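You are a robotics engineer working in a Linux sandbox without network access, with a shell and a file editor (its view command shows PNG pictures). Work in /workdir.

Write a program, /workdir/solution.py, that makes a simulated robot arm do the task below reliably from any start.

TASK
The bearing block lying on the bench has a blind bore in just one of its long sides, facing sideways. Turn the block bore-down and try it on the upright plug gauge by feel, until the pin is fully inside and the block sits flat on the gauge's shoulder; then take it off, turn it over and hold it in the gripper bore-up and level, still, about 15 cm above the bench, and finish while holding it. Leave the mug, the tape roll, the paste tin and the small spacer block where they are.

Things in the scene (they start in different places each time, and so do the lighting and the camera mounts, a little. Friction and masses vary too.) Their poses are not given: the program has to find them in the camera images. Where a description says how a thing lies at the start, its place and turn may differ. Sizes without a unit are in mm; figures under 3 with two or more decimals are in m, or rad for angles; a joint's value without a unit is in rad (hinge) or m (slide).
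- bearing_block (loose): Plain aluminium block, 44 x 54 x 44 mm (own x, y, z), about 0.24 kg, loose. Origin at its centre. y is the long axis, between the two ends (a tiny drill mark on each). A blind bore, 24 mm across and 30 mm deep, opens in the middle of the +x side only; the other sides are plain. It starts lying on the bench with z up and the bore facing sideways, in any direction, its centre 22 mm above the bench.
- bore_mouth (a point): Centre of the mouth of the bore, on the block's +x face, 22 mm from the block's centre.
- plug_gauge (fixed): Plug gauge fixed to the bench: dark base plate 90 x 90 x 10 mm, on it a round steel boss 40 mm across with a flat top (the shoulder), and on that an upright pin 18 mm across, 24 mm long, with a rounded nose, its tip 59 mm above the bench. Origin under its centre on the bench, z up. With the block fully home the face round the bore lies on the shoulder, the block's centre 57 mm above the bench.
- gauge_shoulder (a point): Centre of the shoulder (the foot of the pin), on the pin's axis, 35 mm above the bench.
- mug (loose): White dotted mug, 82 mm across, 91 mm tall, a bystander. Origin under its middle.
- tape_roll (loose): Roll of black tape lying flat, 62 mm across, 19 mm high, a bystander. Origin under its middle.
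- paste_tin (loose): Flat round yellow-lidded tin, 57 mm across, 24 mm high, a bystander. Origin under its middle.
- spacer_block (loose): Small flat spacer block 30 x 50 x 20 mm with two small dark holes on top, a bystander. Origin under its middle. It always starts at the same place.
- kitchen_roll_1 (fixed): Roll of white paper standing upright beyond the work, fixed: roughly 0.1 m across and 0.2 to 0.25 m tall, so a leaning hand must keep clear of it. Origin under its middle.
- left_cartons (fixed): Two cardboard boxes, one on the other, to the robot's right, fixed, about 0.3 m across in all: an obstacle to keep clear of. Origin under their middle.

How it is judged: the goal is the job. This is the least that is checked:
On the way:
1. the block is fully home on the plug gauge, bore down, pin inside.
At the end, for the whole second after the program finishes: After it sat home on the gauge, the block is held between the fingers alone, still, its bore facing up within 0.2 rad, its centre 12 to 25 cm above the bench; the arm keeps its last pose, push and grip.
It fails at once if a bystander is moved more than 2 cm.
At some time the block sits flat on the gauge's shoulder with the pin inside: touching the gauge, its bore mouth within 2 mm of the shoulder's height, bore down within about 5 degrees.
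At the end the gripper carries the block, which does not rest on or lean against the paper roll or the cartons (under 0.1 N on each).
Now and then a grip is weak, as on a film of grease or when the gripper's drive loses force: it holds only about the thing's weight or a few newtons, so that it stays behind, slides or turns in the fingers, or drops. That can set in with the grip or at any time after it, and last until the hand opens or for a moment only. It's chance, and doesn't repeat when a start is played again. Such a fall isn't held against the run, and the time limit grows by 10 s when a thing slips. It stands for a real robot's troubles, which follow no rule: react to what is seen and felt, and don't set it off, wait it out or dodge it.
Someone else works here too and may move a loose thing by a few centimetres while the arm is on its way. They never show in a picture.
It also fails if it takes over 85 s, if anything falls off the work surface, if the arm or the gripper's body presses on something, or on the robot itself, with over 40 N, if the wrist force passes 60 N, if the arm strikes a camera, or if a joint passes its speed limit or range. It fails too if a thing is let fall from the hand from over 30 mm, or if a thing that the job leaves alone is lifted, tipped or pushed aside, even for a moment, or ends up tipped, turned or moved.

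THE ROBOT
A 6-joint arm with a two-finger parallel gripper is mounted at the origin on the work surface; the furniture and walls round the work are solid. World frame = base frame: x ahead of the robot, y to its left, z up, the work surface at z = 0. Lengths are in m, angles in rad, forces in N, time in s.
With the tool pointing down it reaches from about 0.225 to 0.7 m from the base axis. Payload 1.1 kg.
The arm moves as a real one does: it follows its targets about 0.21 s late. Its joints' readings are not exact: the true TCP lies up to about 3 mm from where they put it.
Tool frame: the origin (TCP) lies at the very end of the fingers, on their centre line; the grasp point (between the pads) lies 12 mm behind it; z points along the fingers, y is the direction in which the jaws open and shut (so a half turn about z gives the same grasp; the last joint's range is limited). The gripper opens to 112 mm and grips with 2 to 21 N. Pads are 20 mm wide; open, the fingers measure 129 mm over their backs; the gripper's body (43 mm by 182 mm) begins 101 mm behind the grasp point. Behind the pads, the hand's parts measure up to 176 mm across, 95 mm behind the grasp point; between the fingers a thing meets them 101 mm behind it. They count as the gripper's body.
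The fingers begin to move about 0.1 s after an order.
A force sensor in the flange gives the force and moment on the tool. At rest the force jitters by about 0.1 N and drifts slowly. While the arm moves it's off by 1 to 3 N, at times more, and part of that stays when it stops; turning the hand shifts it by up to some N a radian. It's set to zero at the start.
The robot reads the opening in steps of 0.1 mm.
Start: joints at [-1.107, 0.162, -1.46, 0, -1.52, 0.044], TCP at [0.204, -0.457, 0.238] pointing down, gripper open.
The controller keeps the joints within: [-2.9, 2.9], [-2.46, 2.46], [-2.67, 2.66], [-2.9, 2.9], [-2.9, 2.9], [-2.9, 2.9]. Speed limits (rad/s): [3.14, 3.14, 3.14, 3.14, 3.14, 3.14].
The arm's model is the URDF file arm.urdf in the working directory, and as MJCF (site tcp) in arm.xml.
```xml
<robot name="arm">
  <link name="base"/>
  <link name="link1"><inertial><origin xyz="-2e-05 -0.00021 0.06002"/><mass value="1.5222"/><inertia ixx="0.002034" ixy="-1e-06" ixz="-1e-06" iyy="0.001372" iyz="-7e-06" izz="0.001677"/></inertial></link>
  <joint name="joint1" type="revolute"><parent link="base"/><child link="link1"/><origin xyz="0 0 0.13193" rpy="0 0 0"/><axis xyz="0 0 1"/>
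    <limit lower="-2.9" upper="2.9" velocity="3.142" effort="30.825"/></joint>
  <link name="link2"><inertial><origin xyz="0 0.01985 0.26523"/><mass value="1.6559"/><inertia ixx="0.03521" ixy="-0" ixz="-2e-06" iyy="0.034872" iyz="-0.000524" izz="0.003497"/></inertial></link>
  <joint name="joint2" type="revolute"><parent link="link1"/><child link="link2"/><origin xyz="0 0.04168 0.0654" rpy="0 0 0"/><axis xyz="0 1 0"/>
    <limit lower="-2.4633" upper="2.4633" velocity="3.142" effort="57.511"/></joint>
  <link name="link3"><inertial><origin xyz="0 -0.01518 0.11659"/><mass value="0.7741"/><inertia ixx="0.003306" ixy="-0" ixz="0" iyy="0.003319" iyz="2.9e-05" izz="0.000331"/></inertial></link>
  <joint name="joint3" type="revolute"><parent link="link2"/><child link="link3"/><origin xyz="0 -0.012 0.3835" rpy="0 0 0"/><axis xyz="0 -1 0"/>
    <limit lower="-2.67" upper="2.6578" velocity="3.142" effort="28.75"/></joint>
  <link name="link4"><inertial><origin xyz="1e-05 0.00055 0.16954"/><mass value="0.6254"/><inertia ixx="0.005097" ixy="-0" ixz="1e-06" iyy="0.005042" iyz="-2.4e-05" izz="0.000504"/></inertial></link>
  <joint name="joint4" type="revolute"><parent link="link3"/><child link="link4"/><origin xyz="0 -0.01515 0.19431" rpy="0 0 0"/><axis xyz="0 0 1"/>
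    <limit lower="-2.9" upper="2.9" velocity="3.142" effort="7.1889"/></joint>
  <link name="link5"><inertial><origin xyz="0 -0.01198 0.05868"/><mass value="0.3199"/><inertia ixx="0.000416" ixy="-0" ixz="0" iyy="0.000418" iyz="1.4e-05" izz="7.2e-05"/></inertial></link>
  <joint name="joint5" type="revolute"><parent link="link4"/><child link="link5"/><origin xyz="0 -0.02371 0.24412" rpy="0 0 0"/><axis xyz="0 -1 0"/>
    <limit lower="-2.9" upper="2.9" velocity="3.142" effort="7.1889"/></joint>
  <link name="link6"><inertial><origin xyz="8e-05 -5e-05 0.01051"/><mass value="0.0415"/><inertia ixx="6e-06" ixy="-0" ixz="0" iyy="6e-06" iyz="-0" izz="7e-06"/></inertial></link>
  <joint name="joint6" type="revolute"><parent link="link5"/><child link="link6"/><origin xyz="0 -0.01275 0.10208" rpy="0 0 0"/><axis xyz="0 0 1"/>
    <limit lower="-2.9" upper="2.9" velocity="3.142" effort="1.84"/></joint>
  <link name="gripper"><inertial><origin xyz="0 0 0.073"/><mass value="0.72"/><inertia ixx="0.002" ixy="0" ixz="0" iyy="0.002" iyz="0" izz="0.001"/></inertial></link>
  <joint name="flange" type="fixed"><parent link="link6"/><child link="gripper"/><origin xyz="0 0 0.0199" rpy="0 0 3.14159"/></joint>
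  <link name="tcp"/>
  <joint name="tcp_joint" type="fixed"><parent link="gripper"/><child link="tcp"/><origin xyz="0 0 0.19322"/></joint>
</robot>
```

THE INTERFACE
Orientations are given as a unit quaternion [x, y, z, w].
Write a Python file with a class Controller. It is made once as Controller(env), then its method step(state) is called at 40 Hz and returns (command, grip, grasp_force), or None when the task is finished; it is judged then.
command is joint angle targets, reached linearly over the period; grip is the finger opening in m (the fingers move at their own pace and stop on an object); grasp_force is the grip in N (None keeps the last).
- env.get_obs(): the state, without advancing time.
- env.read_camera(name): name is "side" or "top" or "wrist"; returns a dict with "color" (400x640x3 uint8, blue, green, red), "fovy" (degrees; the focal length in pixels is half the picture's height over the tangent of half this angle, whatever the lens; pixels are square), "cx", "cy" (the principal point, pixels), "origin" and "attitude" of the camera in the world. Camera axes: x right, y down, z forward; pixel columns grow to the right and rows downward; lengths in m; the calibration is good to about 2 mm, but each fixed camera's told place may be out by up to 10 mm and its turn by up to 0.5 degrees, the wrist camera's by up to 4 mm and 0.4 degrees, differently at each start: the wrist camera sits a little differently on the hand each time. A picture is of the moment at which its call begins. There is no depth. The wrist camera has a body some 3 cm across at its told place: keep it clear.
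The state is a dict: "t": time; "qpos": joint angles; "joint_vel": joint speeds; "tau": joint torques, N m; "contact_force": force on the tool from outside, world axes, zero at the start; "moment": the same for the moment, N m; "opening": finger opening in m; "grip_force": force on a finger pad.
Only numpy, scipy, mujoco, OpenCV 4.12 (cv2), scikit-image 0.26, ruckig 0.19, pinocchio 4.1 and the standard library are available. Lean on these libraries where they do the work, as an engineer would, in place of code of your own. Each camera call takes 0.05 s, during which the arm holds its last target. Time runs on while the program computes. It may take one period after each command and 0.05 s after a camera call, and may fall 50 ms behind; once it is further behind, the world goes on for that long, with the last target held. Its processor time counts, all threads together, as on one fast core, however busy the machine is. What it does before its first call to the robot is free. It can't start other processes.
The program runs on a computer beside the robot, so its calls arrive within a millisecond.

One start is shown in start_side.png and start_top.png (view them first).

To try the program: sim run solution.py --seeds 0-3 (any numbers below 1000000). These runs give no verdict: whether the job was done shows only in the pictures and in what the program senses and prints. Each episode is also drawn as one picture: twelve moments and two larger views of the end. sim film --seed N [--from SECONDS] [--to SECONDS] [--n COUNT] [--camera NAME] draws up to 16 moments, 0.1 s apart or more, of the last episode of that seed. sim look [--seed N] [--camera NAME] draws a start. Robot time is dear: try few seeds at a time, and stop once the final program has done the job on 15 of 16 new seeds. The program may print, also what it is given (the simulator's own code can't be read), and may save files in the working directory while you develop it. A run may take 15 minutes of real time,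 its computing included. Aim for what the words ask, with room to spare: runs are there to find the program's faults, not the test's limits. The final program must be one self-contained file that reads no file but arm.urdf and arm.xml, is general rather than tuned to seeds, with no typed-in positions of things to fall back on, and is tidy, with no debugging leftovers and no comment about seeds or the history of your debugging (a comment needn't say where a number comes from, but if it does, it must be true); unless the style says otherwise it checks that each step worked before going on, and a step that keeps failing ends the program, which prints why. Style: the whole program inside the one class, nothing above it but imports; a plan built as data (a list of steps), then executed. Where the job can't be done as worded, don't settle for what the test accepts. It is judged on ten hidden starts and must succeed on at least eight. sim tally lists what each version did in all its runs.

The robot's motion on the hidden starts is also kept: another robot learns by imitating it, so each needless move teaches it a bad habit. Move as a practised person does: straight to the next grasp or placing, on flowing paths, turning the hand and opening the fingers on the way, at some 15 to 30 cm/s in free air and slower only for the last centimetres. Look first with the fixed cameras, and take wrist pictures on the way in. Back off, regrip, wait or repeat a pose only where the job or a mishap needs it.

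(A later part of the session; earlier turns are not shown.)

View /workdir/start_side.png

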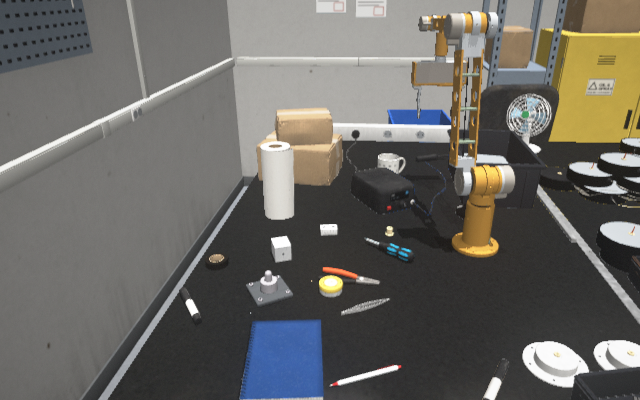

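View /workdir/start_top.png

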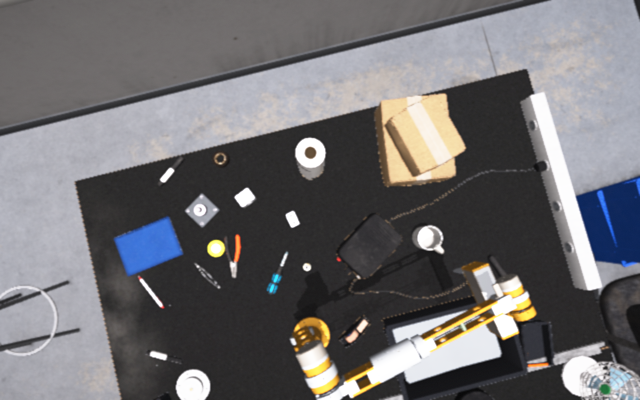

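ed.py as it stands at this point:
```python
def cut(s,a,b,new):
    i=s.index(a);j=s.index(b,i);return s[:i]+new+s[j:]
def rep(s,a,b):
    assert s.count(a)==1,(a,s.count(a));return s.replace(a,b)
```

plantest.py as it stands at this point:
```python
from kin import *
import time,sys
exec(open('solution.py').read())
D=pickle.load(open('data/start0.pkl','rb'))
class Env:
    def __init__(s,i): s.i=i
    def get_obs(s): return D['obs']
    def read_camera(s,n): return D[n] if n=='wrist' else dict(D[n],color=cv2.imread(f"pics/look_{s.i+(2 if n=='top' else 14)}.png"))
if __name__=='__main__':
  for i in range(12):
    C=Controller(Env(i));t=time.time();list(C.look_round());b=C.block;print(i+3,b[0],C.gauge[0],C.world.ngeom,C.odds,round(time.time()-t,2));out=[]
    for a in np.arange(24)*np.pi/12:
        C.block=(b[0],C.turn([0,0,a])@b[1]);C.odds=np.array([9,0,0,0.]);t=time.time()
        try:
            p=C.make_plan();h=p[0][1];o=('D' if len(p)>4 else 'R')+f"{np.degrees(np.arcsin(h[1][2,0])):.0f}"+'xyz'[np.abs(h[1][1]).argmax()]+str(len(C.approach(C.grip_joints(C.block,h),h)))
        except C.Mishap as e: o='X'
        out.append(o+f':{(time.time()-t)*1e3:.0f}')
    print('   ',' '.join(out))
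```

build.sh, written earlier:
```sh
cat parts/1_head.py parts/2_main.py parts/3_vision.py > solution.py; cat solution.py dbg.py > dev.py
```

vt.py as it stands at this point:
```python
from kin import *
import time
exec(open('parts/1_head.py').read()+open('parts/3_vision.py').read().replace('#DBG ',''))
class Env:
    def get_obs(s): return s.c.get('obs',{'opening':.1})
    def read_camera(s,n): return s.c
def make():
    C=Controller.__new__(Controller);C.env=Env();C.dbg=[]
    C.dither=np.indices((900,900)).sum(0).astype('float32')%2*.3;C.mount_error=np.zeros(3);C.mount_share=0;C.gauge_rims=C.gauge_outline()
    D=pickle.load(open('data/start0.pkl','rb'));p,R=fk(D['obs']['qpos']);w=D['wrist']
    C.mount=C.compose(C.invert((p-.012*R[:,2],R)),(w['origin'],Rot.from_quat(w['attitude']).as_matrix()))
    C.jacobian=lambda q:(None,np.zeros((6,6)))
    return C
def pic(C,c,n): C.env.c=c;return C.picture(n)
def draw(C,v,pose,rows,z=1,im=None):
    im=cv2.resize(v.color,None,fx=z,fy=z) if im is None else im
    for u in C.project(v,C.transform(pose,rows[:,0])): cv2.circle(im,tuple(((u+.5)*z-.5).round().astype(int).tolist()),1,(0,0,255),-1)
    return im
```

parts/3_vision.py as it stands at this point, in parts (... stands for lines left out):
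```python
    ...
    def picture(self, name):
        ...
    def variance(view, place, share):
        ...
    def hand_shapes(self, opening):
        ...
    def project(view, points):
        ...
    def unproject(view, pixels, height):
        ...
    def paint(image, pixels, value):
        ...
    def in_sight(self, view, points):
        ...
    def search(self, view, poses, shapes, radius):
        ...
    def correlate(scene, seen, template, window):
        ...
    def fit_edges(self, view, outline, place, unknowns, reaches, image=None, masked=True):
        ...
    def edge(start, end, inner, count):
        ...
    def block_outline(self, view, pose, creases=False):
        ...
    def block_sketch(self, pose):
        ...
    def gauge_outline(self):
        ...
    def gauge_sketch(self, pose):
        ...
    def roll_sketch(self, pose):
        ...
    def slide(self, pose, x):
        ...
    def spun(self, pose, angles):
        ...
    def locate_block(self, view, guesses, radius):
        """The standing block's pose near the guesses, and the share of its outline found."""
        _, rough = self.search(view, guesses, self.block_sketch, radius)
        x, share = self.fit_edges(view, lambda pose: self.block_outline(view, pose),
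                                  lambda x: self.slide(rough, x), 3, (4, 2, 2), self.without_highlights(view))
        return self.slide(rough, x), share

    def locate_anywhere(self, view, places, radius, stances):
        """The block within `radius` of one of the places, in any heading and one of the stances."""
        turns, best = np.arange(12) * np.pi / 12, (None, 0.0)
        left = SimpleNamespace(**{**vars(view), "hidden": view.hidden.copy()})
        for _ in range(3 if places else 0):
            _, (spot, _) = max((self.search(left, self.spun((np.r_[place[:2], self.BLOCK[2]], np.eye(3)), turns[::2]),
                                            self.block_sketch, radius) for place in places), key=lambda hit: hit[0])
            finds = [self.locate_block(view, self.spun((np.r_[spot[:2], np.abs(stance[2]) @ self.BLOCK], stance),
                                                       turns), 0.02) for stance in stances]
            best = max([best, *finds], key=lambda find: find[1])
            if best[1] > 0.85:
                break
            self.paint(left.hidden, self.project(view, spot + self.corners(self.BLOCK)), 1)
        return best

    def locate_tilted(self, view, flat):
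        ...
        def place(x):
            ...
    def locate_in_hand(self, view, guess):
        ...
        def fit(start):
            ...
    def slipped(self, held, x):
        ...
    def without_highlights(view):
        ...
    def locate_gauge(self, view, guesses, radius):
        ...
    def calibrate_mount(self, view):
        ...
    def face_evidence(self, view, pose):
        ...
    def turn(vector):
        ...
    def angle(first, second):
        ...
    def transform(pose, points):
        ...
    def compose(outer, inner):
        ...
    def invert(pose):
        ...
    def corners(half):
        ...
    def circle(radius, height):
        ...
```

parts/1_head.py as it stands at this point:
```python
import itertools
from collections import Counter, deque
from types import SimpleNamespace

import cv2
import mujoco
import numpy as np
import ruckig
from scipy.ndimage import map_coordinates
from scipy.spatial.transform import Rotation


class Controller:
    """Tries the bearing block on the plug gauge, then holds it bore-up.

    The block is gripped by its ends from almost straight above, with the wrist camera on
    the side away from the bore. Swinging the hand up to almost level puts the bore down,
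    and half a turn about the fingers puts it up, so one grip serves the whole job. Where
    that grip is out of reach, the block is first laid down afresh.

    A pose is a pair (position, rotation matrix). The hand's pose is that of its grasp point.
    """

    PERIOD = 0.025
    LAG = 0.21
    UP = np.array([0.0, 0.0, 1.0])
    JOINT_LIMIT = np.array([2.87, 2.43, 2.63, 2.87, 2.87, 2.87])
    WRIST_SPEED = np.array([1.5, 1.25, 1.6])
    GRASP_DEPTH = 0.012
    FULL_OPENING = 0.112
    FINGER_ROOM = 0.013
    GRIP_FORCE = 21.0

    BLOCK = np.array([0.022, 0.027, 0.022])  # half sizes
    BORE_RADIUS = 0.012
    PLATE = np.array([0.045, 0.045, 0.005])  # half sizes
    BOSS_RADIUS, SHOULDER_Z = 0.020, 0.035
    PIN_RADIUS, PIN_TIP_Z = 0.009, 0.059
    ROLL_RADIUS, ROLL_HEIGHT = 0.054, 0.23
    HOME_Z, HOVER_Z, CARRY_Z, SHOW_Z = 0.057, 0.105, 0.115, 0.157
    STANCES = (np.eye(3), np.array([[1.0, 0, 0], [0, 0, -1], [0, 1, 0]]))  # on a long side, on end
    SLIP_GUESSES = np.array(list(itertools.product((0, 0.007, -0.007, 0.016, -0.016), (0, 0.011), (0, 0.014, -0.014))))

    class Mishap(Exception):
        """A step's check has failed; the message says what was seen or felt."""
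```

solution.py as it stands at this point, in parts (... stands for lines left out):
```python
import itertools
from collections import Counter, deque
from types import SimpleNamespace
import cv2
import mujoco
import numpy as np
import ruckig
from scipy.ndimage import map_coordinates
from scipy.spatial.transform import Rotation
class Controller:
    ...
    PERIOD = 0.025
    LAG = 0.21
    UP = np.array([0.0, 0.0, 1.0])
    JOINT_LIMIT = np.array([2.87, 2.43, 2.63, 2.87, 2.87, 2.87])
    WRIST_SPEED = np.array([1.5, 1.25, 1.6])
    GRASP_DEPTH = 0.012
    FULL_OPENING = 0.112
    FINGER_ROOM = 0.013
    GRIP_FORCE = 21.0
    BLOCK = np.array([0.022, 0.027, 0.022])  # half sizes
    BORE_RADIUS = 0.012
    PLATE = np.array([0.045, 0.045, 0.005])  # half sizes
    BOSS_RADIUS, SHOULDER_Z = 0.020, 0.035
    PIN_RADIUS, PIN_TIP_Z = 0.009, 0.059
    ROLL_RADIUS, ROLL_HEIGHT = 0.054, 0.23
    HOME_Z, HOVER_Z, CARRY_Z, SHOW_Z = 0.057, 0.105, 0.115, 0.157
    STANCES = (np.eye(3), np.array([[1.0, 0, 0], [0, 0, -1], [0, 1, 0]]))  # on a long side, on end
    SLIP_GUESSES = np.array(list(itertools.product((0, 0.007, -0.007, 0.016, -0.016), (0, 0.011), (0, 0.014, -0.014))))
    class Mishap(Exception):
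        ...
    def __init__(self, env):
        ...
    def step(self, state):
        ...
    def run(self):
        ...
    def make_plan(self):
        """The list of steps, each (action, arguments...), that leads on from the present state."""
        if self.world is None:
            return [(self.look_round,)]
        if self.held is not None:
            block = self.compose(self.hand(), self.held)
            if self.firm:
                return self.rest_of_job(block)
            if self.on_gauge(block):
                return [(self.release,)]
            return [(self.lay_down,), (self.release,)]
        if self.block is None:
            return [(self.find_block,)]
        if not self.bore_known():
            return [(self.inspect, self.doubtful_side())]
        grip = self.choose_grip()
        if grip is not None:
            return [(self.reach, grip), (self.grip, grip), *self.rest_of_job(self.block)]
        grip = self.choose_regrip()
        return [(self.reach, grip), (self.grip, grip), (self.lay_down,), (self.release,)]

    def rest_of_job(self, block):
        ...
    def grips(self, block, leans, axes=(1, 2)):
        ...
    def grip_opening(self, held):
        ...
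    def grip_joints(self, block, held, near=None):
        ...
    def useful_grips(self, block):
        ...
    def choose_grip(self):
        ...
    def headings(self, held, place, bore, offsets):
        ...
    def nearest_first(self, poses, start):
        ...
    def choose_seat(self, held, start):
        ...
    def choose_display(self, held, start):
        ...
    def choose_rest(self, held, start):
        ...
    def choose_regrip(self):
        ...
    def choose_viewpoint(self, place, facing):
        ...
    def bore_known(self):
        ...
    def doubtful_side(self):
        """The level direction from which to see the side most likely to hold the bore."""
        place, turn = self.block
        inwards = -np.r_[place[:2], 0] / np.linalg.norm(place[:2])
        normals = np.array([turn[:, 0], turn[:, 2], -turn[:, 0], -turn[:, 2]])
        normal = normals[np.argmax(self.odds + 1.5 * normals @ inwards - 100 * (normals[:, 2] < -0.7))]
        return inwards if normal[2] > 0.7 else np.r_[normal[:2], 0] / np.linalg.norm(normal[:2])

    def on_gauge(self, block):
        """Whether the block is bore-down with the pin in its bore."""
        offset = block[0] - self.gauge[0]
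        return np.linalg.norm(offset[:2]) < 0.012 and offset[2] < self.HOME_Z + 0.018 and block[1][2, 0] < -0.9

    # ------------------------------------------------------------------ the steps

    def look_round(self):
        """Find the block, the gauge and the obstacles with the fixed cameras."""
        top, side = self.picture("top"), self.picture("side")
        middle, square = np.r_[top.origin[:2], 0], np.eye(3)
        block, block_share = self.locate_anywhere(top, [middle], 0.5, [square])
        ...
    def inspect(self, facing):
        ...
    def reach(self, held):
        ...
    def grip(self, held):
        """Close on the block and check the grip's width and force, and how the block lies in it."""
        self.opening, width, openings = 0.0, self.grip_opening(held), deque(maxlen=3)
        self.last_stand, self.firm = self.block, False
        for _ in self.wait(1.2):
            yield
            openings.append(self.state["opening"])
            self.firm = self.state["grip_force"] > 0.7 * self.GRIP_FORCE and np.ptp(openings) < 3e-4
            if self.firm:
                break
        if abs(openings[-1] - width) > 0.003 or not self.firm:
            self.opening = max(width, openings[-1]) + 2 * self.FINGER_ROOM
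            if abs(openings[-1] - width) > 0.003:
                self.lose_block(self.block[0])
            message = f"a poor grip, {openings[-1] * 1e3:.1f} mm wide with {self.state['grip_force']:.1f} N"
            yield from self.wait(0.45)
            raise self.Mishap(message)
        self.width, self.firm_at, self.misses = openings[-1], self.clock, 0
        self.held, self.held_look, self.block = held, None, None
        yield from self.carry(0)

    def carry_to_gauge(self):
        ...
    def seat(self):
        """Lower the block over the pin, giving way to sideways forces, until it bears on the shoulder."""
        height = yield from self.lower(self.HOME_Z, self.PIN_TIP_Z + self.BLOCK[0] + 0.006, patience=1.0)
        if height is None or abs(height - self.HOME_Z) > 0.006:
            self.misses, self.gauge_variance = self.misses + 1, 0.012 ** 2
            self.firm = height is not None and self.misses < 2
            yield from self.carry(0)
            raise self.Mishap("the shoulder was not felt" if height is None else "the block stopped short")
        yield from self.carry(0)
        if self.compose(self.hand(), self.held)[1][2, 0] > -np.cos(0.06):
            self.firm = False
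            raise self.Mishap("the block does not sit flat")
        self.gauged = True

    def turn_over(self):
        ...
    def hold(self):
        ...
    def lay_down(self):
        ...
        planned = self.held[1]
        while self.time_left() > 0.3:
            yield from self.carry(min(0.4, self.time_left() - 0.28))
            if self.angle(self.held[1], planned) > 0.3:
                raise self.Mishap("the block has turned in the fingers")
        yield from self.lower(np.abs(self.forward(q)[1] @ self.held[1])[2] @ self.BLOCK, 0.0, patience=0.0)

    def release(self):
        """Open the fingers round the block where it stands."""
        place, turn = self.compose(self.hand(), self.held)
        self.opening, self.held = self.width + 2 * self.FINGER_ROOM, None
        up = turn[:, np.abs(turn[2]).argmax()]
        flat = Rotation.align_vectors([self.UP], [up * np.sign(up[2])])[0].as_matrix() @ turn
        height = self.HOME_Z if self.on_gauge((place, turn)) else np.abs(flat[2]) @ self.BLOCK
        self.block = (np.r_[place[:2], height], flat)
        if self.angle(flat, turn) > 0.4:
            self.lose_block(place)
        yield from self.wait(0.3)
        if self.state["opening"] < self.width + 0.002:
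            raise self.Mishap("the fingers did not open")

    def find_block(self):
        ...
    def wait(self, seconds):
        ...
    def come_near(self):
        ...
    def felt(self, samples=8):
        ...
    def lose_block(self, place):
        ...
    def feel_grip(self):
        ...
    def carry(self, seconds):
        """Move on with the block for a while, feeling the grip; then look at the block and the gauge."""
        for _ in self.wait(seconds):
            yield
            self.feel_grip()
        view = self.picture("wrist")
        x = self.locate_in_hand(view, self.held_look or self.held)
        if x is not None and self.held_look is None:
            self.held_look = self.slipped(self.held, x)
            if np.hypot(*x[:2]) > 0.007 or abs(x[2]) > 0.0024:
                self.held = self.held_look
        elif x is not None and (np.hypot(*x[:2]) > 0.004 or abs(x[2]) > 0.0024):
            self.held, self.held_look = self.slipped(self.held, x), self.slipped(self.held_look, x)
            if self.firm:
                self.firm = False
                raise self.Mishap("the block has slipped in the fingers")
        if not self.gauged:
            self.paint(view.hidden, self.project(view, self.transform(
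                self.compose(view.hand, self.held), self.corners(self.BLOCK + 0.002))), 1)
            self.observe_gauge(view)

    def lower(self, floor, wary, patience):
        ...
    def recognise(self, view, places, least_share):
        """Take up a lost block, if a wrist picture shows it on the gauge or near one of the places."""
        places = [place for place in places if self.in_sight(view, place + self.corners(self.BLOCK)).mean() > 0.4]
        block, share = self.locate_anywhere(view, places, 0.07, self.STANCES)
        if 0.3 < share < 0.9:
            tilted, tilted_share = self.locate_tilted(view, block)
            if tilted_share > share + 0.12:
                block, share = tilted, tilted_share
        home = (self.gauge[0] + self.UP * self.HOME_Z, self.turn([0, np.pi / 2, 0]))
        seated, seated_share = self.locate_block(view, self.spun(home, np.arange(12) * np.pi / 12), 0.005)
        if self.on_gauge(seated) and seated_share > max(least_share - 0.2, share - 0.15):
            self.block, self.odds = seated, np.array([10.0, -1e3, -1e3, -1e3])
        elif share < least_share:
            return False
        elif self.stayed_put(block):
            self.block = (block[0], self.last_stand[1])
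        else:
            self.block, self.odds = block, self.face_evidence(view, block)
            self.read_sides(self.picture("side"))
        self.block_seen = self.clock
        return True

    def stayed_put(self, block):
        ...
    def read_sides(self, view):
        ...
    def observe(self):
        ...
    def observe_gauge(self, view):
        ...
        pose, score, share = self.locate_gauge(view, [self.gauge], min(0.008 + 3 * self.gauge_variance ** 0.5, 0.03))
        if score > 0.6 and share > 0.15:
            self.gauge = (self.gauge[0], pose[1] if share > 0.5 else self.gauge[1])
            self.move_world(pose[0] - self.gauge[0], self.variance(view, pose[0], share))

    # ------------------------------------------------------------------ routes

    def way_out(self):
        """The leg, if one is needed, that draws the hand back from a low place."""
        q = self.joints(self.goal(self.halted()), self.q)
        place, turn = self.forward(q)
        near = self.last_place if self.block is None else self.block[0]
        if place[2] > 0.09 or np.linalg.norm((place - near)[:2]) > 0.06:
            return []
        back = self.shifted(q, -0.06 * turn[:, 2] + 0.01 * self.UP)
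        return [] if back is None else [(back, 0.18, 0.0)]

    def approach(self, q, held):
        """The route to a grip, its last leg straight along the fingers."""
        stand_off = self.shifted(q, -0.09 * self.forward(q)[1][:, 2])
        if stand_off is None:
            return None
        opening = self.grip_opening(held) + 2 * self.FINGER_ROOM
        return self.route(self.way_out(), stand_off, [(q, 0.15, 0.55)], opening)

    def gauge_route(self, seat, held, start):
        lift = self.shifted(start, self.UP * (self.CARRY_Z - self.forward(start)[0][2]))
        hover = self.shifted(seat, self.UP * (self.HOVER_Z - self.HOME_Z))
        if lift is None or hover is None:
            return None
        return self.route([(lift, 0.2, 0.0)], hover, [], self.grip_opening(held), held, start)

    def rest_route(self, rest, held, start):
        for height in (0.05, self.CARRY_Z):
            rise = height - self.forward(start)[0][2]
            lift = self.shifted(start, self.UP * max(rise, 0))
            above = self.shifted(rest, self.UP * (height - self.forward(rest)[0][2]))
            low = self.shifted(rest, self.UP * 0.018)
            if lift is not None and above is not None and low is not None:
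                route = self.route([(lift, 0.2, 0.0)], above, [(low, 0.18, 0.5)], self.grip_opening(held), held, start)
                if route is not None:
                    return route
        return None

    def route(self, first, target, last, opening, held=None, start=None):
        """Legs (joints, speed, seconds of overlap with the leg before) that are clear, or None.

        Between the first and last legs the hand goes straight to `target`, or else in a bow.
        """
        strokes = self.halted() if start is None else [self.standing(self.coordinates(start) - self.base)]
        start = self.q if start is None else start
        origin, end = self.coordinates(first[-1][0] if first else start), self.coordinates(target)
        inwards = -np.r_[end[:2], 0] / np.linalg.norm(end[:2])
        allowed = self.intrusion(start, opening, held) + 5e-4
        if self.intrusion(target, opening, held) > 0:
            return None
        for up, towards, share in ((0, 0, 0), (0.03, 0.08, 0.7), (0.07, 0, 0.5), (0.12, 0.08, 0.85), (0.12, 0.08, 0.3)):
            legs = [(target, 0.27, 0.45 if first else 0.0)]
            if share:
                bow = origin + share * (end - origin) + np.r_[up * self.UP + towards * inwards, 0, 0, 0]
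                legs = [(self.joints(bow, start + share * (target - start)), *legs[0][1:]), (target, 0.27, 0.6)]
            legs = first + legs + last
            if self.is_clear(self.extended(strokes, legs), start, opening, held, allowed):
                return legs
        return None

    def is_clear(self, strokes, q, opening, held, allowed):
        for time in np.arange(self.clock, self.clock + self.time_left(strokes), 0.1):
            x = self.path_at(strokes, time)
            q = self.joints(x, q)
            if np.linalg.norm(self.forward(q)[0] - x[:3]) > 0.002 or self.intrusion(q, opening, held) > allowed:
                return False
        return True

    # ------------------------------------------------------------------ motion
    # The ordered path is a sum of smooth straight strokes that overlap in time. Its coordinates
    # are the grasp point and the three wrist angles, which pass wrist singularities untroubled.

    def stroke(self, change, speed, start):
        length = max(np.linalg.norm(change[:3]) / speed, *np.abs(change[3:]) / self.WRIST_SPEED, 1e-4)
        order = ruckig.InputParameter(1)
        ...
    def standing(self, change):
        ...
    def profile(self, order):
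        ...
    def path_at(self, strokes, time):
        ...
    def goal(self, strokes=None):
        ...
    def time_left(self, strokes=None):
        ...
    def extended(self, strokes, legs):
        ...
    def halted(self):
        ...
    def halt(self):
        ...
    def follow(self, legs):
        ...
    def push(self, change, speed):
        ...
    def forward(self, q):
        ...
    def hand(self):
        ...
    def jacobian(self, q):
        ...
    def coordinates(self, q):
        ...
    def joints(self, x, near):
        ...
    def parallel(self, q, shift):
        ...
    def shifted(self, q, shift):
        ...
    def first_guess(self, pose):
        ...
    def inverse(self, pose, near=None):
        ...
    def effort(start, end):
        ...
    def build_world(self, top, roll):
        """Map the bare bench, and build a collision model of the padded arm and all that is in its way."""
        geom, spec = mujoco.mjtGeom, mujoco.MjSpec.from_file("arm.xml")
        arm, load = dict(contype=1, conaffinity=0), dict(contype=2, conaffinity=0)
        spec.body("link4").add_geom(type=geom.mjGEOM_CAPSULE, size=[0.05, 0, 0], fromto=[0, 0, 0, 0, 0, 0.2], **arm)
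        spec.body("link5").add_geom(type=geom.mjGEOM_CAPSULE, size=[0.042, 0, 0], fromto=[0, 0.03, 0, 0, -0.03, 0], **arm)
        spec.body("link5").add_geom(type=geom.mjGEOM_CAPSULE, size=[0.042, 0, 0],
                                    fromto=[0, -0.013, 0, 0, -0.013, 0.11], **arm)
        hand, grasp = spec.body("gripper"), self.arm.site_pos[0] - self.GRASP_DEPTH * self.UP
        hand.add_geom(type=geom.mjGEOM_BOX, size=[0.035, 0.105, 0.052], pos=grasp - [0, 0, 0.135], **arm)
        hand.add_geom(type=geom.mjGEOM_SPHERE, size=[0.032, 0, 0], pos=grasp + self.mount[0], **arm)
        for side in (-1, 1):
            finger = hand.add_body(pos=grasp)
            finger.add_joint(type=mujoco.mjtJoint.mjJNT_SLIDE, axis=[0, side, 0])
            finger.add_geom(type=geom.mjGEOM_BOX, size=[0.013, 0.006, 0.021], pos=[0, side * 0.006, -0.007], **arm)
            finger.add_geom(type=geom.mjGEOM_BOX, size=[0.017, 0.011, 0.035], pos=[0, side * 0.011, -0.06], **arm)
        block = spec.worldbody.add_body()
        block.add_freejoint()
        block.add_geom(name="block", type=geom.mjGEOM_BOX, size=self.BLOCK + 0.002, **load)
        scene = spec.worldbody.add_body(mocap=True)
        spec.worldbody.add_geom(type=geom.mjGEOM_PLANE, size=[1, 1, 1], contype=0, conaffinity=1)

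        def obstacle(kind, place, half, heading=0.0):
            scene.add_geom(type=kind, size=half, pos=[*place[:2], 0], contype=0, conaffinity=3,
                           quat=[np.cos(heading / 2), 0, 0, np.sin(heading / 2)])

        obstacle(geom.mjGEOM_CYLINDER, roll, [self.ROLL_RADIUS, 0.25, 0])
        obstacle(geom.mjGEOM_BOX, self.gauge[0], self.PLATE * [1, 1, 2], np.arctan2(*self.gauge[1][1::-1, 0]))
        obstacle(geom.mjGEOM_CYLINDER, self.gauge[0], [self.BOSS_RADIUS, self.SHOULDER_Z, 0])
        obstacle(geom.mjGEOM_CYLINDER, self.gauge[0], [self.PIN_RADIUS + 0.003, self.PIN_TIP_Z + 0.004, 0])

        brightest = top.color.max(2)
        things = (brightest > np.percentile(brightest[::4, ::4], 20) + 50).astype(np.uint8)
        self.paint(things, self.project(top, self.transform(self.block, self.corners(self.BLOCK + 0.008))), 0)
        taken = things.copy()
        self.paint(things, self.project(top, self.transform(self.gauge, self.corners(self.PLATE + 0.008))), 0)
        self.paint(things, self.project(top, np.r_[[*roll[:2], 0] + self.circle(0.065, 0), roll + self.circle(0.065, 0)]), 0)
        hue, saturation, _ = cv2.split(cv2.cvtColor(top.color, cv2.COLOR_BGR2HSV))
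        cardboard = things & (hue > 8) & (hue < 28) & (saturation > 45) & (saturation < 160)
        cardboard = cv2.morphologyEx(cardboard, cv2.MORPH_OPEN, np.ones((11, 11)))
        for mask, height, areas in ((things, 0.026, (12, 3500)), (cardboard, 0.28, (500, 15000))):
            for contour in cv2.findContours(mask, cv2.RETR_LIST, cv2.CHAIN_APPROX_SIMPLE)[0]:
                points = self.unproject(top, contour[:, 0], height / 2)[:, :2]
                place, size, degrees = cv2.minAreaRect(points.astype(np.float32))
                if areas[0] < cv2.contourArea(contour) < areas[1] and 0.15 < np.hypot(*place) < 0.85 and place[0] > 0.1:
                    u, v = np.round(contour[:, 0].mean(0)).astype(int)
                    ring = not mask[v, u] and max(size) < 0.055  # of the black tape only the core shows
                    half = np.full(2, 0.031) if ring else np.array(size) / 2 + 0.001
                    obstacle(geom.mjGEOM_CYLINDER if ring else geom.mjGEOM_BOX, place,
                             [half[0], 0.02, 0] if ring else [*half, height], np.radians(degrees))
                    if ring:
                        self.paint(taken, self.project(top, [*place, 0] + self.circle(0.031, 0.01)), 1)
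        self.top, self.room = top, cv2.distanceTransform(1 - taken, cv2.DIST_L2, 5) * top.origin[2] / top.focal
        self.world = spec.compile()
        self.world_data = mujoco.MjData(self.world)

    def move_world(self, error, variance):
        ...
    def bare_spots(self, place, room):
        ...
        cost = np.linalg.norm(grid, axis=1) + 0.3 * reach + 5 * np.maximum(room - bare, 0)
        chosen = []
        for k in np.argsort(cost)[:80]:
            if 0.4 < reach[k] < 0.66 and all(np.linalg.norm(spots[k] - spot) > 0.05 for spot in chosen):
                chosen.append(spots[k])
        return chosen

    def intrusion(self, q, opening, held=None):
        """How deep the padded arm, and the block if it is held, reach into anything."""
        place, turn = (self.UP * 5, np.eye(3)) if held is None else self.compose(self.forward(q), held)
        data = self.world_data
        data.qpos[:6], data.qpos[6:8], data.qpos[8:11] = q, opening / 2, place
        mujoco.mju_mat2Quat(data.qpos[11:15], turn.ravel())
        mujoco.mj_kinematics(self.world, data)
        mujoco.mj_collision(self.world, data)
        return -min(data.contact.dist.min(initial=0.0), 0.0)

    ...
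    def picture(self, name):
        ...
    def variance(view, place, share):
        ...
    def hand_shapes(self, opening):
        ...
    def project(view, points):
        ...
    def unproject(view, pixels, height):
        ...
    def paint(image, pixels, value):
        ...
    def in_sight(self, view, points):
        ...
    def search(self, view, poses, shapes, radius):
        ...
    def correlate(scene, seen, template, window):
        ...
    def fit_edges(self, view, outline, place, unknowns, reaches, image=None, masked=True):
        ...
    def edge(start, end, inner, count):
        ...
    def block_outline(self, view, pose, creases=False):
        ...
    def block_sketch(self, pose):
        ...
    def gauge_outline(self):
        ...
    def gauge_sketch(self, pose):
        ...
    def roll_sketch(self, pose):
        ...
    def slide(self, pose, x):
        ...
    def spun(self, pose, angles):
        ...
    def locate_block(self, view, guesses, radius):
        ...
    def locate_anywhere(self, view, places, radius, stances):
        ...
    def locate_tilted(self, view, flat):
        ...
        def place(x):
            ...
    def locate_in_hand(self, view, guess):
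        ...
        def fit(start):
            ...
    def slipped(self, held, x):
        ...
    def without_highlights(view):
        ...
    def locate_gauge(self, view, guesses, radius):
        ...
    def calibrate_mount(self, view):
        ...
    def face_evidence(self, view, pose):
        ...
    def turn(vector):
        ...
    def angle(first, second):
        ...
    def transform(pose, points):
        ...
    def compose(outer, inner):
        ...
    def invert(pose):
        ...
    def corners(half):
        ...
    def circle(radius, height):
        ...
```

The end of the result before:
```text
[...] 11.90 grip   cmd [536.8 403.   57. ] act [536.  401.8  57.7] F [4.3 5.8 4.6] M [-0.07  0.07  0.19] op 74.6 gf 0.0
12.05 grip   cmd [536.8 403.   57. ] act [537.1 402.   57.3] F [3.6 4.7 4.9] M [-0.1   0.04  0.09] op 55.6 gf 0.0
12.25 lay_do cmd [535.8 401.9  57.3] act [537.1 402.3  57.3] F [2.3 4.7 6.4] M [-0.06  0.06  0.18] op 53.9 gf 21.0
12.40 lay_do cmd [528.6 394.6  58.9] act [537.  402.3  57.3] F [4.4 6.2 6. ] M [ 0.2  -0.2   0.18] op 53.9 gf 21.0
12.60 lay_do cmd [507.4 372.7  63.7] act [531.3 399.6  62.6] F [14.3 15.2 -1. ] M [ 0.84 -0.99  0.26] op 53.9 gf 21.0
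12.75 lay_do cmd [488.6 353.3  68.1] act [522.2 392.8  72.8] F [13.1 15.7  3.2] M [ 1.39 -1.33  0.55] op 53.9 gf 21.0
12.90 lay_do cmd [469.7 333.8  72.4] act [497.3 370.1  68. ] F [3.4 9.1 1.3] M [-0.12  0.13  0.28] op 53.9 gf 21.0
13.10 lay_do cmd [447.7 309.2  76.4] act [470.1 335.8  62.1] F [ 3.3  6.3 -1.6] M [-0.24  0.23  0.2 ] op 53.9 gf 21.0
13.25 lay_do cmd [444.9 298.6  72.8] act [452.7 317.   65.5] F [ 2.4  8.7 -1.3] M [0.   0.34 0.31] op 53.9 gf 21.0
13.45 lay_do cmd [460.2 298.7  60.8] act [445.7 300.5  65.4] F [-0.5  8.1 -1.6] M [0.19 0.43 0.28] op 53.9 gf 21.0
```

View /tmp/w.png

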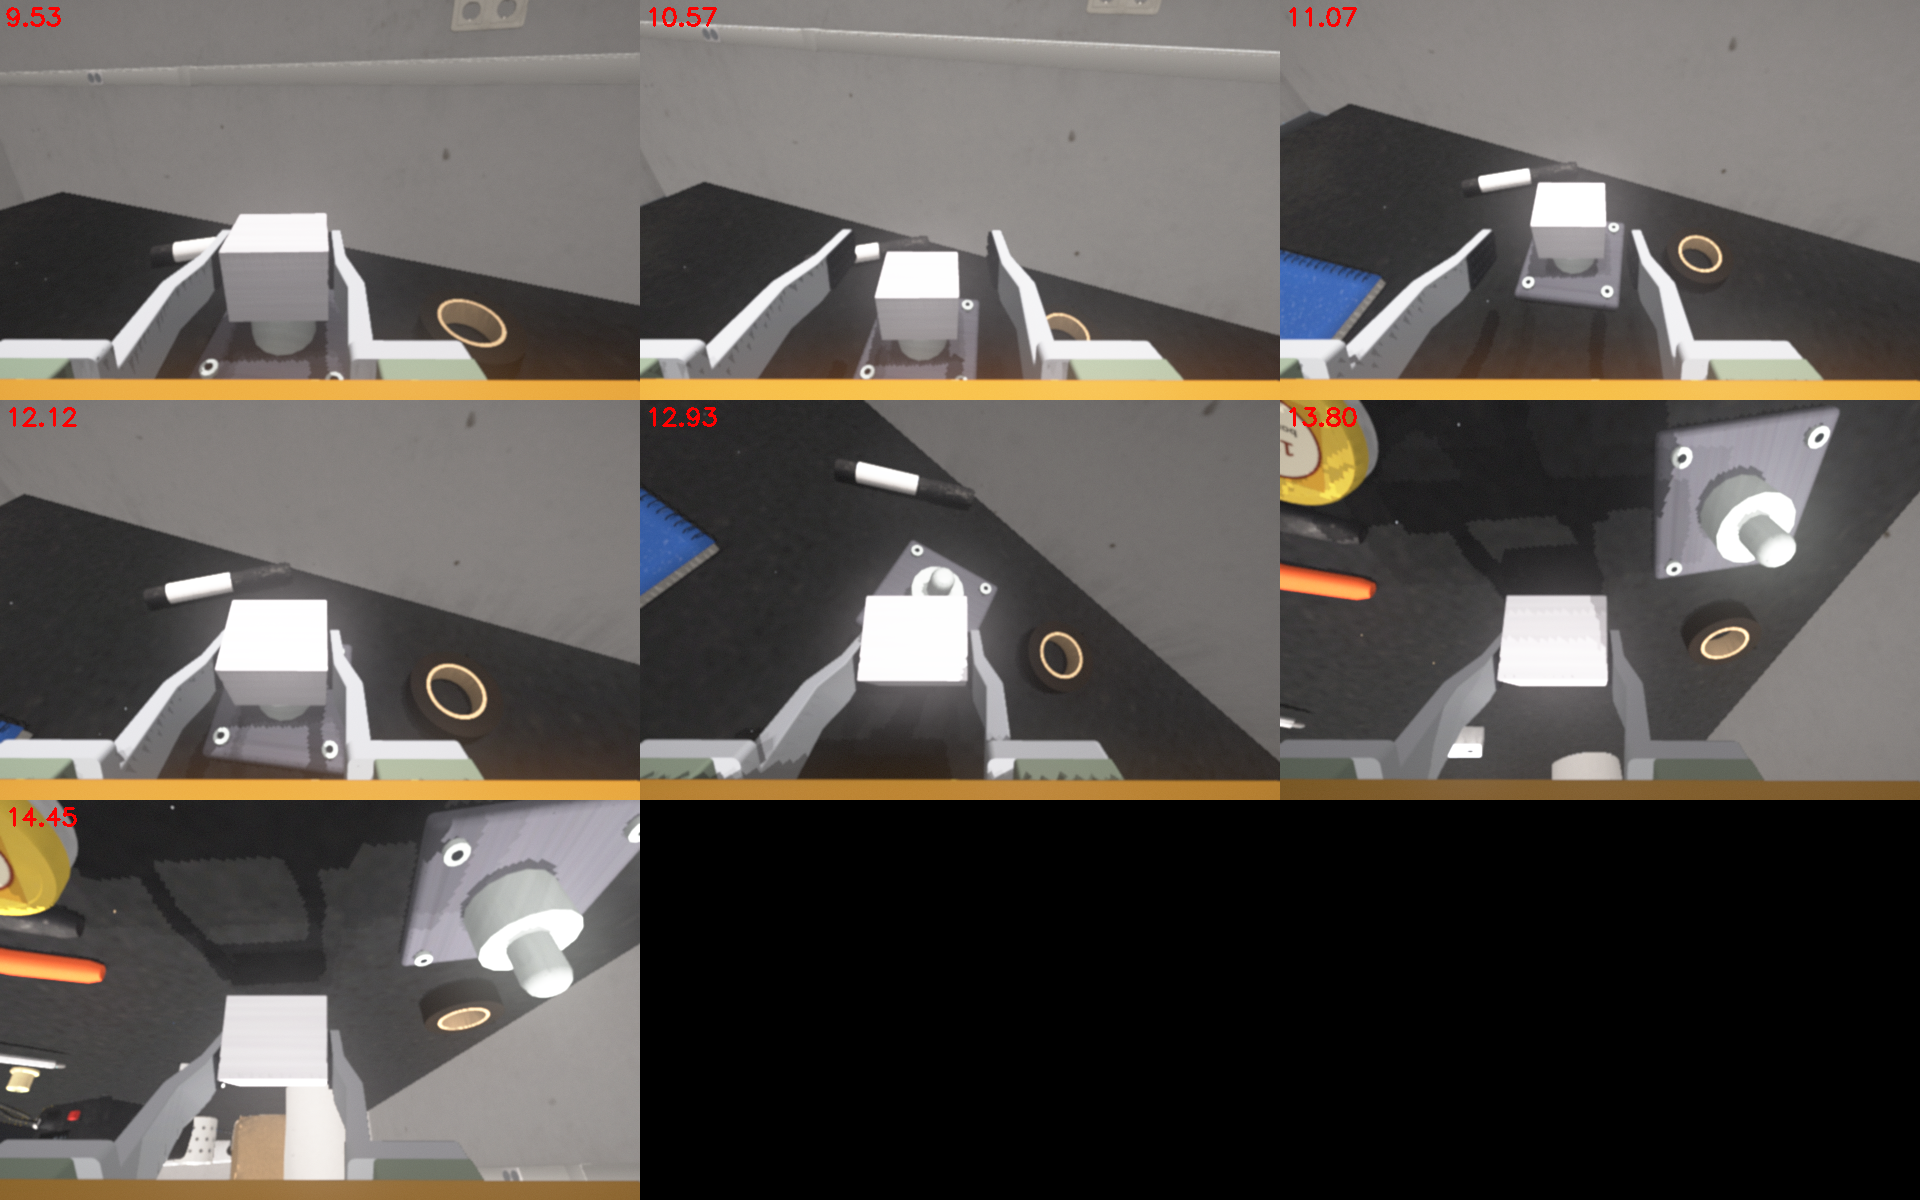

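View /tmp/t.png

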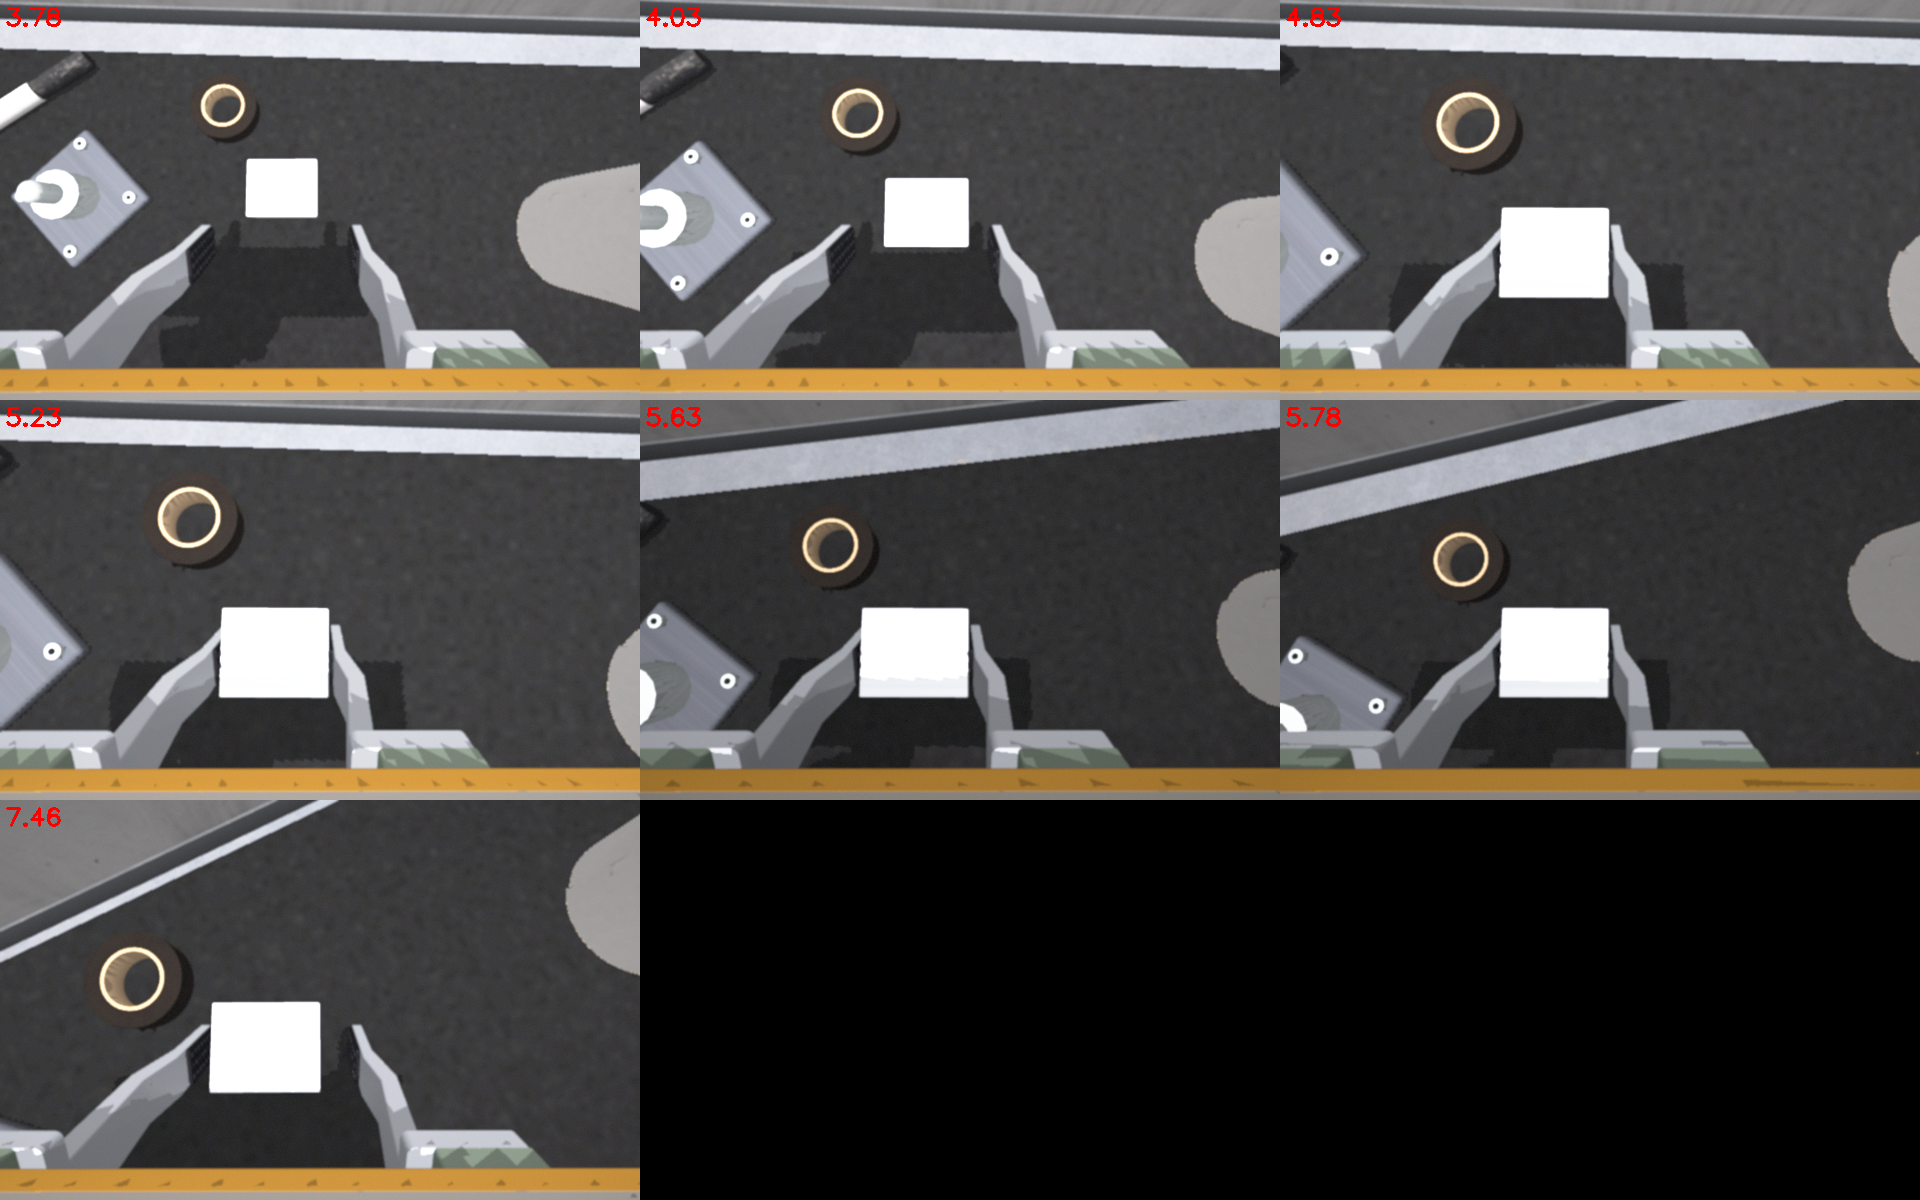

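```bash
cd /workdir; python - <<'E'
from ed import *
s=open('parts/2_main.py').read()
s=cut(s,"            if self.on_gauge(block):\n                return [(self.release,)]","            return [(self.lay_down,)",'''            ordered = self.compose(self.forward(self.resting_joints()), self.held)
            if self.on_gauge(ordered, 0.004):
                return [(self.release,)]
            if self.on_gauge(ordered, 0.08) and ordered[1][2, 0] < -np.cos(0.12) and not self.misses:
                return [(self.put_back,), (self.release,)]
''')
s=rep(s,'''            block = self.compose(self.hand(), self.held)
            if self.firm:
                return self.rest_of_job(block)
''','''            if self.firm:
                return self.rest_of_job(self.compose(self.hand(), self.held))
''')
s=cut(s,"    def on_gauge(","    # ------------------------------------------------------------------ the steps",'''    def on_gauge(self, block, height=0.012):
        """Whether the block is bore-down on the pin's axis, no more than `height` above home."""
        offset = block[0] - self.gauge[0]
        return np.linalg.norm(offset[:2]) < 0.012 and offset[2] < self.HOME_Z + height and block[1][2, 0] < -0.9

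''')
s=rep(s,"self.lower(self.HOME_Z, self.PIN_TIP_Z + self.BLOCK[0] + 0.006, patience=1.0)","self.lower(self.HOME_Z, self.TOUCH_Z, patience=1.0)")
s=rep(s,"    def release(self):",'''    def put_back(self):
        """Lower a block that is poorly held straight onto the gauge."""
        yield from self.carry(self.time_left())
        yield from self.lower(self.HOME_Z, self.TOUCH_Z, patience=1.0)
        yield from self.carry(0)
        if not self.on_gauge(self.compose(self.hand(), self.held)):
            self.misses += 1
            raise self.Mishap("the block stopped short")

    def release(self):''')
s=cut(s,"        x = self.locate_in_hand(view, self.held_look or","            self.held, self.held_look = self.slipped(self.held, x)",'''        x = self.locate_in_hand(view, self.held_look or self.held)
        eye = (self.mount[0] - self.held[0]) @ self.held[1]
        two_sides = np.sort(np.abs(eye) - self.BLOCK)[1] > 0.025  # one side alone hardly shows a turn
        turned = x is not None and abs(x[2]) / 0.03 > (0.08 if two_sides else 0.25)
        if x is not None and self.held_look is None:
            self.held_look = self.slipped(self.held, x)
            if turned or np.hypot(*x[:2]) > 0.007:
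                self.held = self.held_look
        elif turned or (x is not None and np.hypot(*x[:2]) > (0.004 if two_sides else 0.007)):
''')
s=cut(s,"    def way_out(self):","    def approach(",'''    def resting_joints(self):
        return self.joints(self.goal(self.halted()), self.q)

    def way_out(self):
        """The leg, if one is needed, that draws the hand back from the block or from a tight place."""
        q = self.resting_joints()
        place, turn = self.forward(q)
        near = self.last_place if self.block is None else self.block[0]
        if np.linalg.norm(place - near) < 0.05:
            shifts = (-0.06 * turn[:, 2] + 0.015 * self.UP, 0.06 * self.UP)
        elif self.intrusion(q, self.opening) > 0:
            shifts = (0.06 * self.UP,)
        else:
            return []
        return [(back, 0.18, 0.0) for shift in shifts if (back := self.shifted(q, shift)) is not None][:1]

''')
s=cut(s,"    def approach(","    def gauge_route(",'''    def approach(self, q, held):
        """The route to a grip, its last leg straight along the fingers, or from above if they are level."""
        opening, fingers = self.grip_opening(held) + 2 * self.FINGER_ROOM, self.forward(q)[1][:, 2]
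        way_in = -0.09 * fingers if fingers[2] < -0.5 else 0.06 * self.UP - 0.03 * fingers
        stand_off = self.shifted(q, way_in)
        return None if stand_off is None else self.route(self.way_out(), stand_off, [(q, 0.15, 0.55)], opening)

''')
s=rep(s,"        for height in (0.05, self.CARRY_Z):\n","        over_pin = np.linalg.norm((self.forward(start)[0] - self.gauge[0])[:2]) < 0.04\n        for height in (0.05, self.CARRY_Z)[int(over_pin):]:\n")
s=cut(s,"        allowed = self.intrusion(start","    # ------------------------------------------------------------------ motion",'''        if self.intrusion(target, opening, held) > 0:
            return None
        for up, towards, share in self.BOWS:
            legs = [(target, 0.27, 0.45 if first else 0.0)]
            if share:
                bow = origin + share * (end - origin) + np.r_[up * self.UP + towards * inwards, 0, 0, 0]
                legs = [(self.joints(bow, start + share * (target - start)), *legs[0][1:]), (target, 0.27, 0.6)]
            path = self.extended(strokes, first + legs + last)
            clear_from = path[len(strokes) + 1].start + 0.15 if first else self.clock
            if self.is_clear(path, clear_from, start, opening, held):
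                return first + legs + last
        return None

    def is_clear(self, strokes, begin, q, opening, held):
        """Whether a path is in reach and free from the time `begin`, before which it draws straight clear."""
        for time in np.arange(begin, self.clock + self.time_left(strokes), 0.08):
            x = self.path_at(strokes, time)
            q = self.joints(x, q)
            if np.linalg.norm(self.forward(q)[0] - x[:3]) > 0.002 \\
                    or self.intrusion(q, opening, held, self.block if held is None else None) > 0.001:
                return False
        return True

''')
s=cut(s,"        block = spec.worldbody.add_body()","        scene =",'''        for padding, contacts in ((0.002, dict(contype=2, conaffinity=0)), (0.006, dict(contype=0, conaffinity=1))):
            block = spec.worldbody.add_body()  # first as it is held, then as it stands in the arm's way
            block.add_freejoint()
            block.add_geom(type=geom.mjGEOM_BOX, size=self.BLOCK + padding, **contacts)
''')
s=rep(s,"arm, load = dict(contype=1, conaffinity=0), dict(contype=2, conaffinity=0)","arm = dict(contype=1, conaffinity=0)")
s=cut(s,"    def intrusion(","        mujoco.mj_kinematics(self.world",'''    def intrusion(self, q, opening, held=None, standing=None):
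        """How deep the padded arm, and the block if it is held, reach into anything."""
        data, away = self.world_data, (self.UP * 5, np.eye(3))
        data.qpos[:6], data.qpos[6:8] = q, opening / 2
        carried = away if held is None else self.compose(self.forward(q), held)
        for qpos, (place, turn) in zip(data.qpos[8:].reshape(2, 7), (carried, standing or away)):
            qpos[:3] = place
            mujoco.mju_mat2Quat(qpos[3:], turn.ravel())
''')
s=rep(s,"self.locate_anywhere(view, places, 0.07, self.STANCES)","self.locate_anywhere(view, places, 0.07, self.STANCES, tries=min(len(places), 3))")
open('parts/2_main.py','w').write(s)
s=open('parts/3_vision.py').read()
s=rep(s,"radius, stances):","radius, stances, tries=3):");s=rep(s,"range(3 if places else 0)","range(tries)")
open('parts/3_vision.py','w').write(s)
s=open('parts/1_head.py').read()
s=rep(s,"    HOME_Z, HOVER_Z, CARRY_Z, SHOW_Z = 0.057, 0.105, 0.115, 0.157\n","""    # Heights of the block's centre: home, nearly on the pin's tip, above the pin, on its way, and at the end.
    HOME_Z, TOUCH_Z, HOVER_Z, CARRY_Z, SHOW_Z = 0.057, 0.087, 0.105, 0.115, 0.157
    # Ways to bow a path round an obstacle: how far up, how far towards the base, at what share of the way.
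    BOWS = ((0, 0, 0), (0.03, 0.08, 0.7), (0.07, 0, 0.5), (0.08, 0, 0.1), (0.12, 0.08, 0.85), (0.12, 0.08, 0.3))
""");open('parts/1_head.py','w').write(s)
E
sh build.sh; python plantest.py | grep -c X; cat > rectest.py <<'E'
from plantest import *
from collections import Counter
rng=np.random.default_rng(int(sys.argv[1]));res=Counter();slow=0
for i in range(12):
  C=Controller(Env(i));list(C.look_round());q0=C.q.copy()
  for n in range(24):
    st=rng.choice(['side','end','up','down','gauge']);C.gauged=bool(rng.integers(2))
    for _ in range(100):
      p=np.array([rng.uniform(.38,.64),rng.uniform(.1,.5),0]);u,v=C.project(C.top,p).astype(int)
      if C.room[v,u]>.04 and np.linalg.norm(p)<.72:break
    R={'side':np.eye(3),'end':C.STANCES[1],'up':C.turn([0,-np.pi/2,0])}.get(st,C.turn([0,np.pi/2,0]));R=C.turn([0,0,rng.uniform(0,6.28)])@R
    p[2]=np.abs(R[2])@C.BLOCK
    if st=='gauge':p=C.gauge[0]+[0,0,.057]
    C.block=(p,R);C.last_place=p;C.held=None;C.odds=np.array([9.,0,0,0]);C.opening=.08;C.misses=0
    def put(q): C.q=q;C.base=C.coordinates(q);C.strokes=[]
    put(q0);seq=''
    try:
      put(C.choose_viewpoint(p,-p*[1,1,0]/np.linalg.norm(p[:2]))[-1][0])
      for a in rng.uniform(0,6.28,1):
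        try: C.choose_viewpoint(p,np.array([np.cos(a),np.sin(a),0]))
        except C.Mishap: res['noview']+=1
      for k in range(3):
        t=time.time();pl=C.make_plan();slow=max(slow,time.time()-t)
        if pl[-1][0].__name__=='hold': seq+='D';break
        seq+='R';h=pl[0][1];q=C.grip_joints(C.block,h);put(q);C.block=None;r=C.choose_rest(h,q);put(r);C.block=C.compose(C.forward(r),h)
    except C.Mishap as e: seq+='X';print(i,st,C.gauged,p,seq,e)
    res[(str(st),C.gauged,seq)]+=1
for k in sorted(res,key=str):print(k,res[k])
print(slow)
E
python rectest.py 0
```

```text
0
4 gauge False [0.5779 0.4617 0.057 ] RX there is no clear way to grip the block where it lies
7 down True [0.5379 0.1127 0.022 ] X there is no clear way to grip the block where it lies
7 up False [0.6294 0.1654 0.022 ] X there is no clear way to grip the block where it lies
8 gauge True [0.4078 0.3844 0.057 ] RX there is no clear way to grip the block where it lies
8 gauge True [0.4078 0.3844 0.057 ] RX there is no clear way to grip the block where it lies
10 gauge False [0.4892 0.3888 0.057 ] RX there is no clear way to grip the block where it lies
11 up False [0.4829 0.2992 0.022 ] RX there is no clear way to grip the block where it lies
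('down', False, 'RD') 28
('down', True, 'RD') 32
('down', True, 'X') 1
('end', False, 'D') 15
('end', False, 'RD') 4
('end', True, 'D') 28
('end', True, 'RD') 2
('gauge', False, 'RD') 46
('gauge', False, 'RX') 2
('gauge', True, 'RD') 29
('gauge', True, 'RX') 2
('side', False, 'D') 23
('side', False, 'RD') 1
('side', True, 'D') 31
('side', True, 'RD') 3
('up', False, 'RD') 22
('up', False, 'RX') 1
('up', False, 'X') 1
('up', True, 'D') 17
noview 23
0.24136114120483398
```

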